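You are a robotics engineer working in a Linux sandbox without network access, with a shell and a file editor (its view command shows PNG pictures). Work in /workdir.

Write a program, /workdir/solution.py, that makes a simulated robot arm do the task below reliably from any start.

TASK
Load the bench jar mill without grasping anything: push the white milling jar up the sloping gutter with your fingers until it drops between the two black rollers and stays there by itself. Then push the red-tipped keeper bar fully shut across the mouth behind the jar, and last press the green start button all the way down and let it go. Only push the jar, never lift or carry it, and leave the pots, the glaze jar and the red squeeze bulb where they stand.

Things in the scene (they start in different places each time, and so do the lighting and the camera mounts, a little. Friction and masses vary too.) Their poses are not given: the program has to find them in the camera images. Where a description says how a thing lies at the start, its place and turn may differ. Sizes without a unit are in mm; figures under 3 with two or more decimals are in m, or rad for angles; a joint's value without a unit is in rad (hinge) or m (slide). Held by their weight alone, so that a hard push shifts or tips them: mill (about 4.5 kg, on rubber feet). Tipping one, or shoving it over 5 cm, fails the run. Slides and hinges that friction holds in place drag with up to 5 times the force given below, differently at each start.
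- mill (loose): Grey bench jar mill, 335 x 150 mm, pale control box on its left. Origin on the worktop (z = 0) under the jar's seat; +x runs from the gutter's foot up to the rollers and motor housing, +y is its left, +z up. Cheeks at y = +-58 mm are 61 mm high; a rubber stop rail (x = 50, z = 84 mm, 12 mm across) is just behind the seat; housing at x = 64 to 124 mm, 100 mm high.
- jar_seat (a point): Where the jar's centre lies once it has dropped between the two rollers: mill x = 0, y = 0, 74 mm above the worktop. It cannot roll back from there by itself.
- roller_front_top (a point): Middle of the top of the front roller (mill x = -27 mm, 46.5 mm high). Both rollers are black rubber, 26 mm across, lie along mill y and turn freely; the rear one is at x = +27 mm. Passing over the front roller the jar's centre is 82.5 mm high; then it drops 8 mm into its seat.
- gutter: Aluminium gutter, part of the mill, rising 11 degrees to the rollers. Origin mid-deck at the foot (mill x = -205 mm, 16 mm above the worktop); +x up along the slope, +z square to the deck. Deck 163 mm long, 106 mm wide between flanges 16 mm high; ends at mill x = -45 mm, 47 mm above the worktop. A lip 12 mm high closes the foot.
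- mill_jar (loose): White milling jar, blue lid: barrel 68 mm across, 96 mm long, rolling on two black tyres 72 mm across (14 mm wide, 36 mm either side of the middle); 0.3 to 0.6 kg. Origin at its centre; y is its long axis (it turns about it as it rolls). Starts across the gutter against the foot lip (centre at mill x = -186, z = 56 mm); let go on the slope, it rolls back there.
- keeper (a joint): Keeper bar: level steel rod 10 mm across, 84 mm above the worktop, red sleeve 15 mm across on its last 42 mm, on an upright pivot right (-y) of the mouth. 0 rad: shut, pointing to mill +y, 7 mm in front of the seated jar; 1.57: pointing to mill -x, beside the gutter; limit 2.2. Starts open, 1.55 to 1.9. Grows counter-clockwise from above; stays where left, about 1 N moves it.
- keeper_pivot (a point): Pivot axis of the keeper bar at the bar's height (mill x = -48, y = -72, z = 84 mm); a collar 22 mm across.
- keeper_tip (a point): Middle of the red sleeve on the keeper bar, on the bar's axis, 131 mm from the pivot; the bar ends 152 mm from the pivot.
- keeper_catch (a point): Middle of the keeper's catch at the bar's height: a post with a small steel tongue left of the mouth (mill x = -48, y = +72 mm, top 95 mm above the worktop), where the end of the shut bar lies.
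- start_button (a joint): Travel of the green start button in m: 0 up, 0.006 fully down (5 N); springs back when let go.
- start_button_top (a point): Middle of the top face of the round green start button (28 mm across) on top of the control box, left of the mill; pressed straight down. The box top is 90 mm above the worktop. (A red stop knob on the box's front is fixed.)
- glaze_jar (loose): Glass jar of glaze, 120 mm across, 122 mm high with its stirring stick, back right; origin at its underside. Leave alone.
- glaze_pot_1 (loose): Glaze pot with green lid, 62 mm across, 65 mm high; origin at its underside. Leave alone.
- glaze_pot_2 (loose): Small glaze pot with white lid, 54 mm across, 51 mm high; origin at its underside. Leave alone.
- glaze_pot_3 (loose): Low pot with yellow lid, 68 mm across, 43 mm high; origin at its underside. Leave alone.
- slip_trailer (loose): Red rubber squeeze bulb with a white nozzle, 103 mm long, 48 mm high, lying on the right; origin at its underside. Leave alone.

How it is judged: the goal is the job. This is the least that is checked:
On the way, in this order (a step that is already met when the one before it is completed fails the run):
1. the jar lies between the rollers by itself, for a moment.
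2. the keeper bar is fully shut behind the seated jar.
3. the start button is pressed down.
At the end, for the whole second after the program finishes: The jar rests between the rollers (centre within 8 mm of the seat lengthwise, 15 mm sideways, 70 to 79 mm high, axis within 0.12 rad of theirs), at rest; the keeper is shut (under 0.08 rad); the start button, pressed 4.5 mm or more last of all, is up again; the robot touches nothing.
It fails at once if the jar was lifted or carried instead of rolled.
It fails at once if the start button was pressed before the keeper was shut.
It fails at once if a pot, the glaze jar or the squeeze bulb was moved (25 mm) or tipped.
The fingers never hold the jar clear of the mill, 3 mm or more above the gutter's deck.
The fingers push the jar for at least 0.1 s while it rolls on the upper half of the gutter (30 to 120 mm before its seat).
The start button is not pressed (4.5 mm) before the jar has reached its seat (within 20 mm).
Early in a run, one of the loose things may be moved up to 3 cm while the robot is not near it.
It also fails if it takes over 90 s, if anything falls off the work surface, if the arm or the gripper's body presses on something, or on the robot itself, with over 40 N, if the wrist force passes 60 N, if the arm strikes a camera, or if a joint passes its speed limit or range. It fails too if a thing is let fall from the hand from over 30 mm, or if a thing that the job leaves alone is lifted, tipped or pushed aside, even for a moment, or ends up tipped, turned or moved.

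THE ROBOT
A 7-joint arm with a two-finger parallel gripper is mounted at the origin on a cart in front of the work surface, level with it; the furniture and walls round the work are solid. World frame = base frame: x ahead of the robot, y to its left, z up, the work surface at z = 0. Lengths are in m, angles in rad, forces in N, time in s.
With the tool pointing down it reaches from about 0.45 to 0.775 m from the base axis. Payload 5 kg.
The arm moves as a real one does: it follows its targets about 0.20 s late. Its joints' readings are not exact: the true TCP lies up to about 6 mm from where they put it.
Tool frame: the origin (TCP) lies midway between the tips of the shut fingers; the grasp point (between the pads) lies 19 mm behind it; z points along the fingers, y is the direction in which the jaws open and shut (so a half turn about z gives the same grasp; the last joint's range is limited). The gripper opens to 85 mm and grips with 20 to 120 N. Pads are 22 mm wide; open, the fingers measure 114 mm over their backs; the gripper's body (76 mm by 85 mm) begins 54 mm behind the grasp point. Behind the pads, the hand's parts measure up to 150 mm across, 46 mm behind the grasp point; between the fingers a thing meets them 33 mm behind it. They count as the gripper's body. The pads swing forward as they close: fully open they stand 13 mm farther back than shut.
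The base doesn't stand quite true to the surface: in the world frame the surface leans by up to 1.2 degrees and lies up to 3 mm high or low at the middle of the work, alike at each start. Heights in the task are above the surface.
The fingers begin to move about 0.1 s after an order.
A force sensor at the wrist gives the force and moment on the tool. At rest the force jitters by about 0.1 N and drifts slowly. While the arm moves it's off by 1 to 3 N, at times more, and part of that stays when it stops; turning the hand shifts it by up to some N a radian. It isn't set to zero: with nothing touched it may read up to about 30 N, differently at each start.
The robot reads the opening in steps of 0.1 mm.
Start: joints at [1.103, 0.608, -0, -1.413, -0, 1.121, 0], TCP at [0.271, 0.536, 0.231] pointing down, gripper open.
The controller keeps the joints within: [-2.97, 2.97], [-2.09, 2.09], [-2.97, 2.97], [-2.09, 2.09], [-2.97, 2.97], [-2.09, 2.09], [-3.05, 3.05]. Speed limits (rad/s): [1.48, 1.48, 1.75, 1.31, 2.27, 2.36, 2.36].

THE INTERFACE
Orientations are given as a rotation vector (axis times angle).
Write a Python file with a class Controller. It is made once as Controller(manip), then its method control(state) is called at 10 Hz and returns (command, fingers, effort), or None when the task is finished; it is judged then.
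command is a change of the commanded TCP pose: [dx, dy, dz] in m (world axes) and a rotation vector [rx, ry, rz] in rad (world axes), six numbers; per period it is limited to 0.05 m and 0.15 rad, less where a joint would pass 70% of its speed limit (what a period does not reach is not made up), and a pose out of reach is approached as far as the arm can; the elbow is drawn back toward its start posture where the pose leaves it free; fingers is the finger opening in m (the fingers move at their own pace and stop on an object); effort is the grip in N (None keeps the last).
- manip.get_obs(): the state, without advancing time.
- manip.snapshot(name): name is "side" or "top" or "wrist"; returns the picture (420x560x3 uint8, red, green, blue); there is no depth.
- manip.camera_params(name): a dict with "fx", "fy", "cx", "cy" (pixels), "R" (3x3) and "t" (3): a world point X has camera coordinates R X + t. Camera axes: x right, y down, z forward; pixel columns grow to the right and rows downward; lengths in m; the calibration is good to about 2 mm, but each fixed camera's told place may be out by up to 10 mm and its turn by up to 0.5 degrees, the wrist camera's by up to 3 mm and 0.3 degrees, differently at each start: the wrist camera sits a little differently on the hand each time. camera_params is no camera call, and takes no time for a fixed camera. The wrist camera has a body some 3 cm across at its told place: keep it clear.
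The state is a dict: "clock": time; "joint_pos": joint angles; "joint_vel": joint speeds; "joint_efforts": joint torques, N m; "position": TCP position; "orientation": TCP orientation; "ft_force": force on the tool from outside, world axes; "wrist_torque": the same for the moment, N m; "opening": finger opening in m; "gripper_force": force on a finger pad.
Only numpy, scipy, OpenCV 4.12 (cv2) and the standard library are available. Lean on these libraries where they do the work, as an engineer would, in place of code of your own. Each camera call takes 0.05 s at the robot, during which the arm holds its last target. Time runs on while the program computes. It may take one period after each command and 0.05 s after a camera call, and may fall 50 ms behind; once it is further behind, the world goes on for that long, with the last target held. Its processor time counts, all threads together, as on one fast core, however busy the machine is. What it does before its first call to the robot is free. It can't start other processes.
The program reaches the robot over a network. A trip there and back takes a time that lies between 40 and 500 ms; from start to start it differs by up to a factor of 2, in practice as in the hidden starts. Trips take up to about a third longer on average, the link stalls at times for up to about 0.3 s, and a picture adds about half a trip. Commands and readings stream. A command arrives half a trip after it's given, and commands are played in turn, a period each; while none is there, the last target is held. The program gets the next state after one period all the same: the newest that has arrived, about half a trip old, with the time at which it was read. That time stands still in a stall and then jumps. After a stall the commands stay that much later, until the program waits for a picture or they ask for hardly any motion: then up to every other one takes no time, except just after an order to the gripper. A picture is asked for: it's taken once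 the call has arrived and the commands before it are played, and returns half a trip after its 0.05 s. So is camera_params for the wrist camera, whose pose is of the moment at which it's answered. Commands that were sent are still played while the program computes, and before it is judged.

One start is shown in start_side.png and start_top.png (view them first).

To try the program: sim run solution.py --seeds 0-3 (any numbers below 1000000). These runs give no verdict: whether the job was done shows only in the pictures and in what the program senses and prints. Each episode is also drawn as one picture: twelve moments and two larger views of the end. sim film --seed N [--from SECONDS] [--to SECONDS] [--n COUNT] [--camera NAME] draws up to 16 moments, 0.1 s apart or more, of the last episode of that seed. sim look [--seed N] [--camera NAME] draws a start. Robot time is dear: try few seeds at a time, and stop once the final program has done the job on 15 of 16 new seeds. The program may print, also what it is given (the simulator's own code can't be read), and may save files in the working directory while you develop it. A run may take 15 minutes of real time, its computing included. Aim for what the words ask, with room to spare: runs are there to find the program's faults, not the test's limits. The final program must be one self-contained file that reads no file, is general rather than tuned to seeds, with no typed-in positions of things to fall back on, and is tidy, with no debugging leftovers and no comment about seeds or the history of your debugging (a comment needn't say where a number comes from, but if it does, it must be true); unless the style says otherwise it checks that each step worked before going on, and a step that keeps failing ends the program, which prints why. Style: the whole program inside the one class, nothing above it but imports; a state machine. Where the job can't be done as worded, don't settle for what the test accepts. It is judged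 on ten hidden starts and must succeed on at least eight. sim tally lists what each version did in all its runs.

View /workdir/start_side.png

View /workdir/start_top.png

```bash
cd /workdir; ls -la; sim --help; sim run --help; sim look --help; sim film --help; nproc; python3 -c "import matplotlib; print(1)"
```

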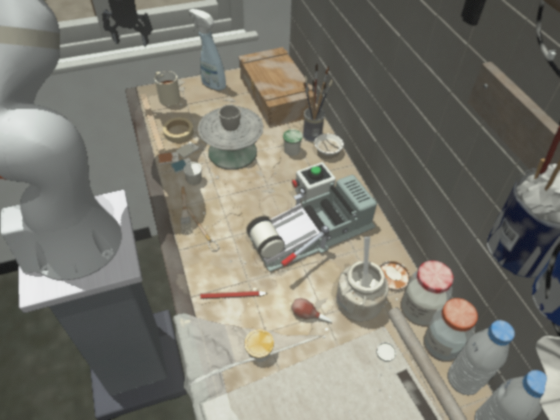

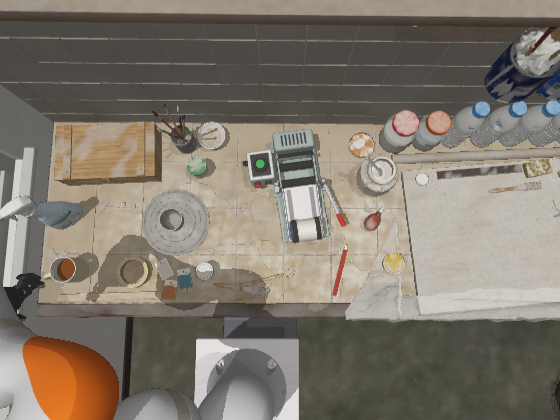

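```text
total 600
drwxr-xr-x  3 agent agent   4096 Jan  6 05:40 .
drwxr-xr-x 23 root  root    4096 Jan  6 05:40 ..
drwxr-xr-x  2 agent agent   4096 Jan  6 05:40 pics
-rw-r--r--  1 agent agent 287703 Jan  1  1970 start_side.png
-rw-r--r--  1 agent agent 310756 Jan  1  1970 start_top.png
usage: sim [-h] {run,look,film,tally} ...

positional arguments:
  {run,look,film,tally}

options:
  -h, --help            show this help message and exit
usage: sim run [-h] [--seeds SEEDS] [--film] program

positional arguments:
  program

options:
  -h, --help     show this help message and exit
  --seeds SEEDS
  --film
usage: sim look [-h] [--seed SEED] [--camera CAMERA]

options:
  -h, --help       show this help message and exit
  --seed SEED
  --camera CAMERA
usage: sim film [-h] [--seed SEED] [--from START] [--to STOP] [--n N]
                [--camera CAMERA]

options:
  -h, --help       show this help message and exit
  --seed SEED
  --from START
  --to STOP
  --n N
  --camera CAMERA
4
Traceback (most recent call last):
  File "<string>", line 1, in <module>
    import matplotlib; print(1)
    ^^^^^^^^^^^^^^^^^
ModuleNotFoundError: No module named 'matplotlib'
```

```bash
cd /workdir; ls pics; sim tally; for s in 1 2 3; do sim look --seed $s --camera top; done; sim look --seed 1 --camera wrist; ls pics; python3 -c "import cv2,scipy,numpy;print(cv2.__version__,scipy.__version__,numpy.__version__)"
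```

```text
no runs yet
picture: /workdir/pics/look_1.png
picture: /workdir/pics/look_2.png
picture: /workdir/pics/look_3.png
picture: /workdir/pics/look_4.png
look_1.png
look_2.png
look_3.png
look_4.png
4.12.0 1.16.1 2.3.5
```

View /workdir/pics/look_1.png

View /workdir/pics/look_2.png

View /workdir/pics/look_3.png

View /workdir/pics/look_4.png

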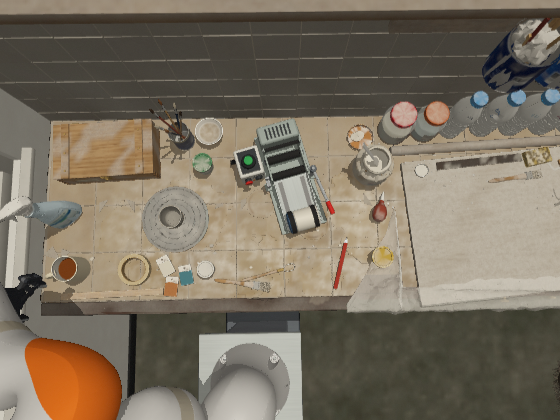

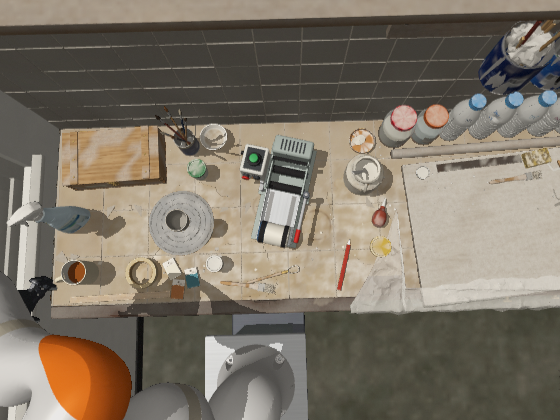

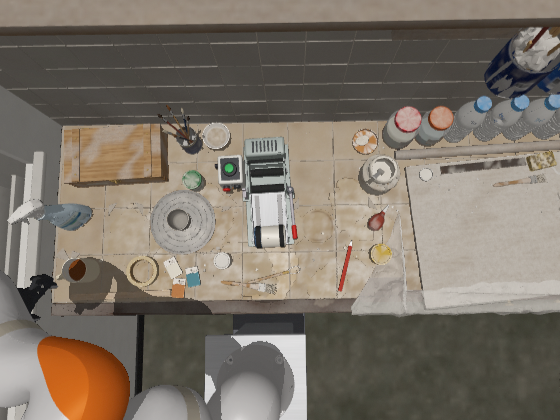

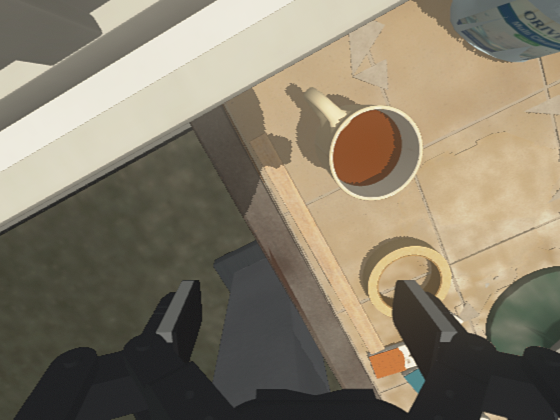

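```bash
cd /workdir; mkdir -p d; cat > probe0.py <<'E'
import numpy as np, cv2, pickle, time
class Controller:
    def __init__(s,m): s.m=m
    def control(s,st):
        np.set_printoptions(precision=4,suppress=True)
        print(st)
        o={}
        for n in ('top','side','wrist'):
            o[n]=(s.m.snapshot(n),s.m.camera_params(n)); p=o[n][1]
            print(n,p, -np.array(p['R']).T@np.array(p['t']), s.m.get_obs()['clock'])
        o['st']=st
        pickle.dump(o,open('d/p0.pkl','wb'))
        return None
E
sim run probe0.py --seeds 1; ls d pics
```

```text
seed 1: ran (2.56 s)
  peaks (forces smoothed over 0.04 s; joint_speed as a share of its limit): {'wrist_N': 0.03, 'joint_speed': 0.0}
  printed:
    {'clock': 0.0, 'joint_pos': array([ 1.103 ,  0.6078,  0.    , -1.4132,  0.    ,  1.1206, -0.    ]), 'joint_vel': array([-0.0005, -0.0003,  0.0006, -0.0001,  0.0004, -0.0002,  0.0001]), 'joint_efforts': array([ -0.4261, -58.6233,  -0.777 ,  23.7207,  -0.6563,   0.041 ,
             0.009 ]), 'position': array([0.2705, 0.5355, 0.2313]), 'orientation': array([ 2.6758,  1.6461, -0.    ]), 'ft_force': array([ 1.3036, -8.5549, -3.8489]), 'wrist_torque': array([-0.0861,  0.0301, -0.1123]), 'gripper_force': 0.0, 'opening': 0.085344}
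    top {'fx': 432.8288641632461, 'fy': 432.8288641632461, 'cx': 288.5045637040873, 'cy': 215.33943204307081, 'R': array([[-0.019 , -0.9997, -0.0168],
           [-0.991 ,  0.0211, -0.1324],
           [ 0.1327,  0.0142, -0.9911]]), 't': array([-0.1067,  0.5086,  1.3285])} [ 0.3257 -0.1362  1.3822] 0.2417
    side {'fx': 497.97355545548277, 'fy': 497.97355545548277, 'cx': 278.68640112622535, 'cy': 205.66027570280377, 'R': array([[ 0.948 , -0.318 , -0.013 ],
           [-0.2523, -0.726 , -0.6398],
           [ 0.1941,  0.6098, -0.7684]]), 't': array([-0.535 ,  0.0716,  1.3682])} [ 0.2597 -0.9525  1.0903] 0.575
    wrist {'fx': 333.15381533868714, 'fy': 333.15381533868714, 'cx': 271.8942039056533, 'cy': 213.43720751559175, 'R': array([[ 0.8925, -0.4511, -0.001 ],
           [-0.4279, -0.8472,  0.3148],
           [-0.1429, -0.2805, -0.9492]]), 't': array([0.0123, 0.5296, 0.5699])} [0.297  0.6141 0.3742] 1.15
1 run
d:
p0.pkl

pics:
look_1.png
look_2.png
look_3.png
look_4.png
```

```bash
cd /workdir; cat > probe1.py <<'E'
import numpy as np, cv2, pickle, time
from scipy.spatial.transform import Rotation as Rot
class Controller:
    def __init__(s,m): s.m=m; s.g=s.run(); s.f=0.0; s.v=[]
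    def control(s,st):
        s.st=st
        c=next(s.g,None)
        return None if c is None else (c,s.f,20)
    def move(s,p,yaw,v=0.25):
        p0=s.st['position'];R0=Rot.from_rotvec(s.st['orientation'])
        R=Rot.from_euler('z',yaw)*Rot.from_euler('x',np.pi)
        d=np.r_[np.array(p)-p0,(R*R0.inv()).as_rotvec()]
        n=int(max(np.linalg.norm(d[:3])/v,np.linalg.norm(d[3:])/0.7)*15)+3
        u=np.linspace(0,1,n+1);u=u*u*(3-2*u)
        for k in np.diff(u): yield d*k
        for i in range(10):
            yield np.zeros(6)
        print(s.st['clock'],(s.st['position']-p).round(4),s.st['joint_pos'].round(2),s.st['ft_force'].round(1))
    def snap(s,n='wrist'):
        s.v.append((s.m.snapshot(n),s.m.camera_params(n),s.st))
    def run(s):
        s.snap('top')
        yield from s.move([0.3,0.48,0.34],0.9)
        for p,y in [([0.55,-0.08,0.32],0),([0.55,-0.13,0.22],0.3),([0.6,-0.02,0.18],0.3),([0.6,-0.22,0.18],0.3),([0.46,-0.165,0.16],0.3),([0.65,-0.1,0.16],0.3)]:
            yield from s.move(p,y); s.snap()
        pickle.dump(s.v,open('d/p1.pkl','wb'))
E
sim run probe1.py --seeds 1; python3 -c "
import pickle,cv2,numpy as np
v=pickle.load(open('d/p1.pkl','rb'))
im=[x[0][...,::-1] for x in v[1:]]
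cv2.imwrite('d/a.png',np.vstack([np.hstack(im[:3]),np.hstack(im[3:])]))
for i,a in enumerate(im): cv2.imwrite(f'd/v{i+1}.png',cv2.resize(a,None,fx=3,fy=3,interpolation=cv2.INTER_CUBIC))
"
```

View /workdir/d/a.png

```text
seed 1: ran (23.02 s)
  peaks (forces smoothed over 0.04 s; joint_speed as a share of its limit): {'wrist_N': 1.05, 'joint_speed': 0.48}
  printed:
    2.2333 [-0.  0. -0.] [ 1.04  0.44 -0.04 -1.39  0.02  1.32  0.1 ] [ 0.4 -9.1 -3.9]
    7.1333 [-0. -0. -0.] [ 0.    0.44 -0.21 -1.45  0.09  1.26 -0.21] [-3.9 -8.7 -3.6]
    9.6167 [0. 0. 0.] [-0.19  0.55 -0.07 -1.55  0.04  1.05 -0.56] [-2.5 -9.2 -3.6]
    12.1917 [-0. -0. -0.] [-0.02  0.67 -0.02 -1.46  0.01  1.02 -0.34] [-2.6 -9.7 -3.9]
    15.1667 [ 0.  0. -0.] [-0.34  0.75 -0.02 -1.31  0.01  1.08 -0.66] [-2.7 -9.2 -3.8]
    17.975 [ 0. -0.  0.] [-0.34  0.48 -0.01 -1.83  0.01  0.82 -0.65] [-2.5 -9.3 -3.7]
    21.075 [-0. -0. -0.] [-0.16  0.81  0.   -1.25 -0.    1.08 -0.45] [-2.7 -9.8 -3.6]
seed 1 drawn, picture: /workdir/pics/film_2_1.png
1 run
```

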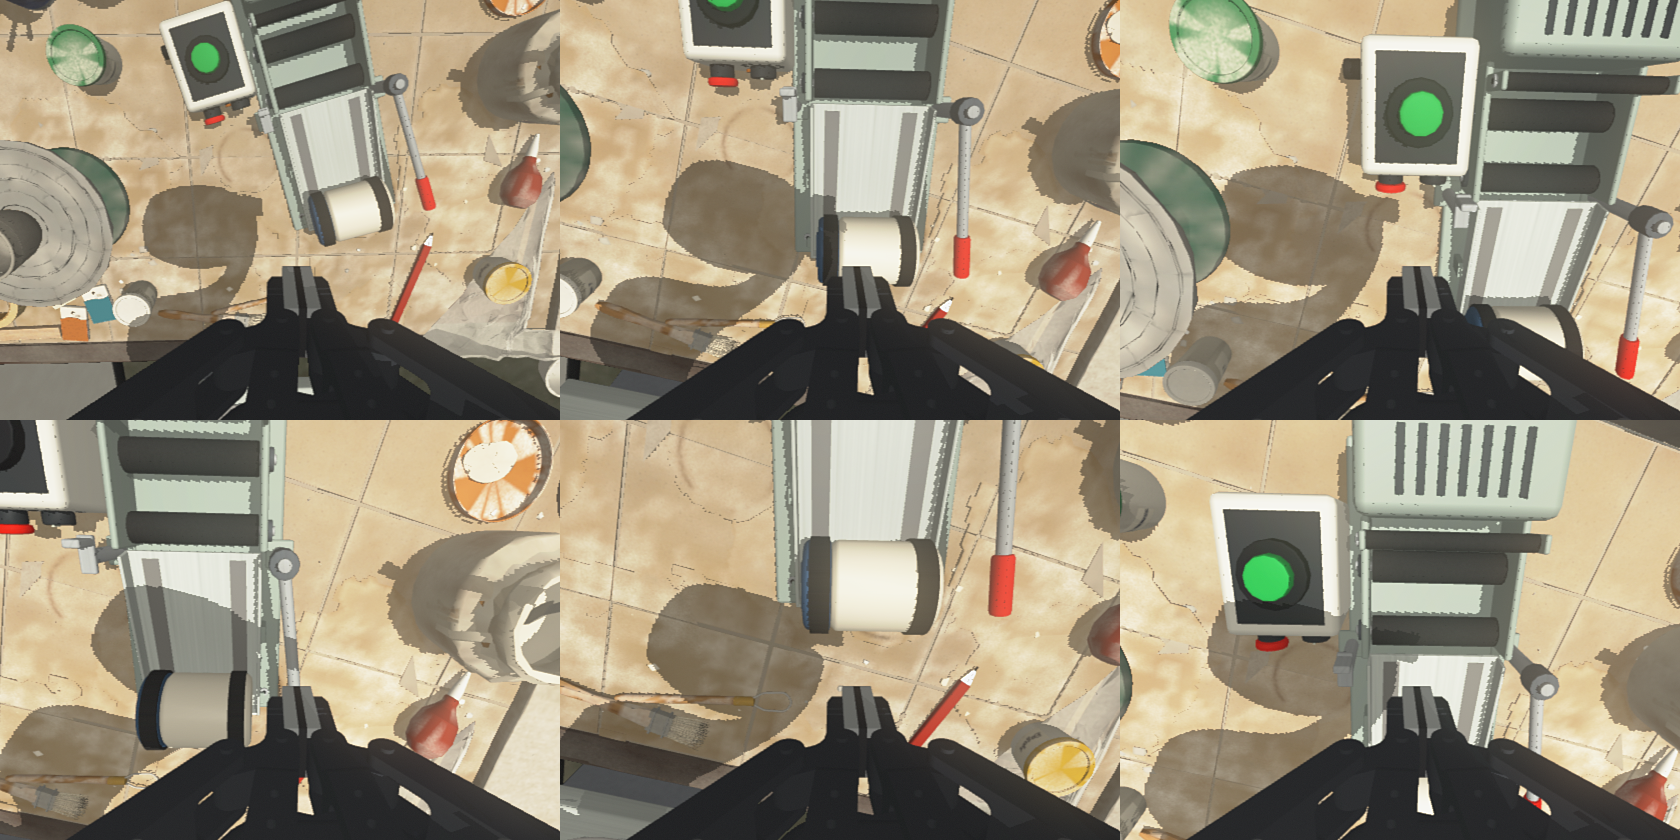

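View /workdir/d/v2.png

View /workdir/d/v3.png

View /workdir/d/v6.png

View /workdir/d/v1.png

```bash
cd /workdir; mkdir -p tops; for s in $(seq 10 39); do f=$(sim look --seed $s --camera top | awk '{print $2}'); mv $f tops/$s.png; done; python3 -c "
import cv2,numpy as np
im=[cv2.resize(cv2.imread(f'tops/{s}.png')[95:285,165:415],None,fx=1.3,fy=1.3) for s in range(10,40)]
cv2.imwrite('d/a.png',np.vstack([np.hstack(im[i:i+6]) for i in range(0,30,6)]))"
```

View /workdir/d/a.png

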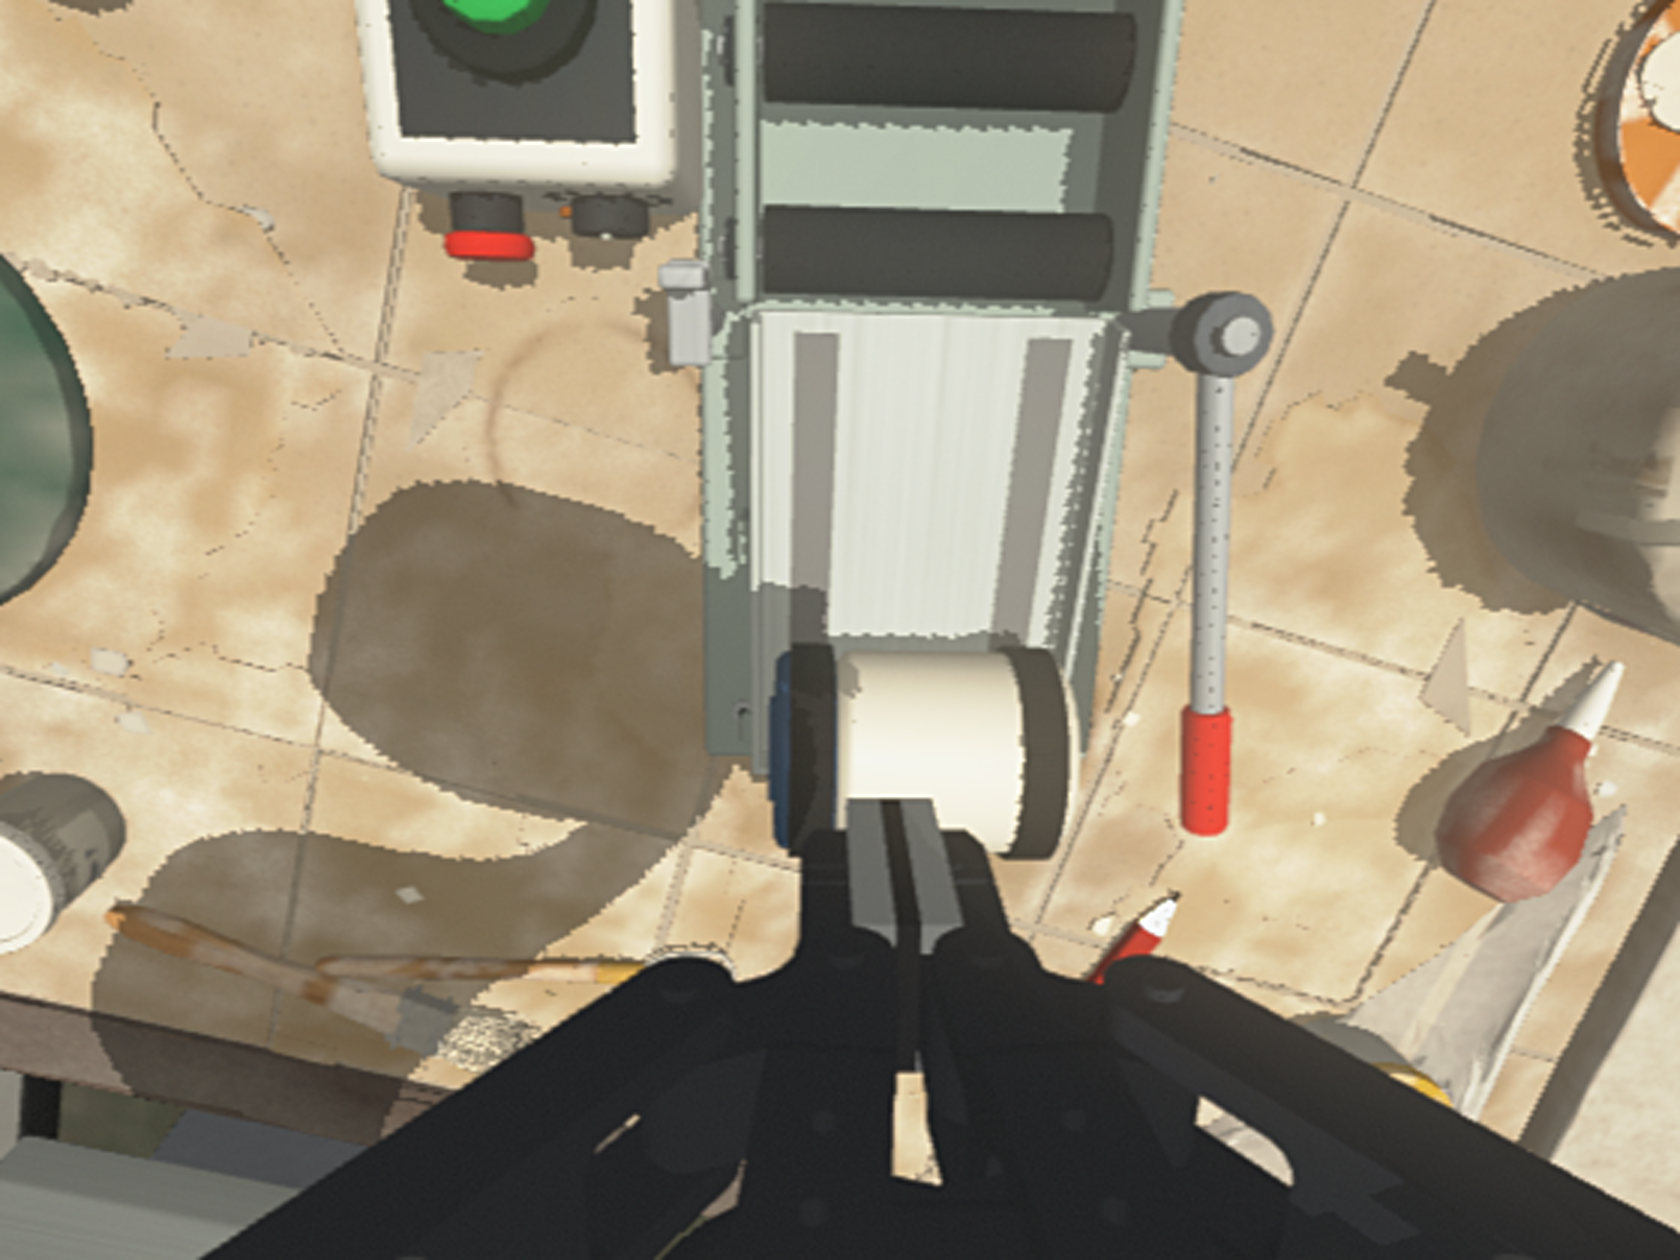

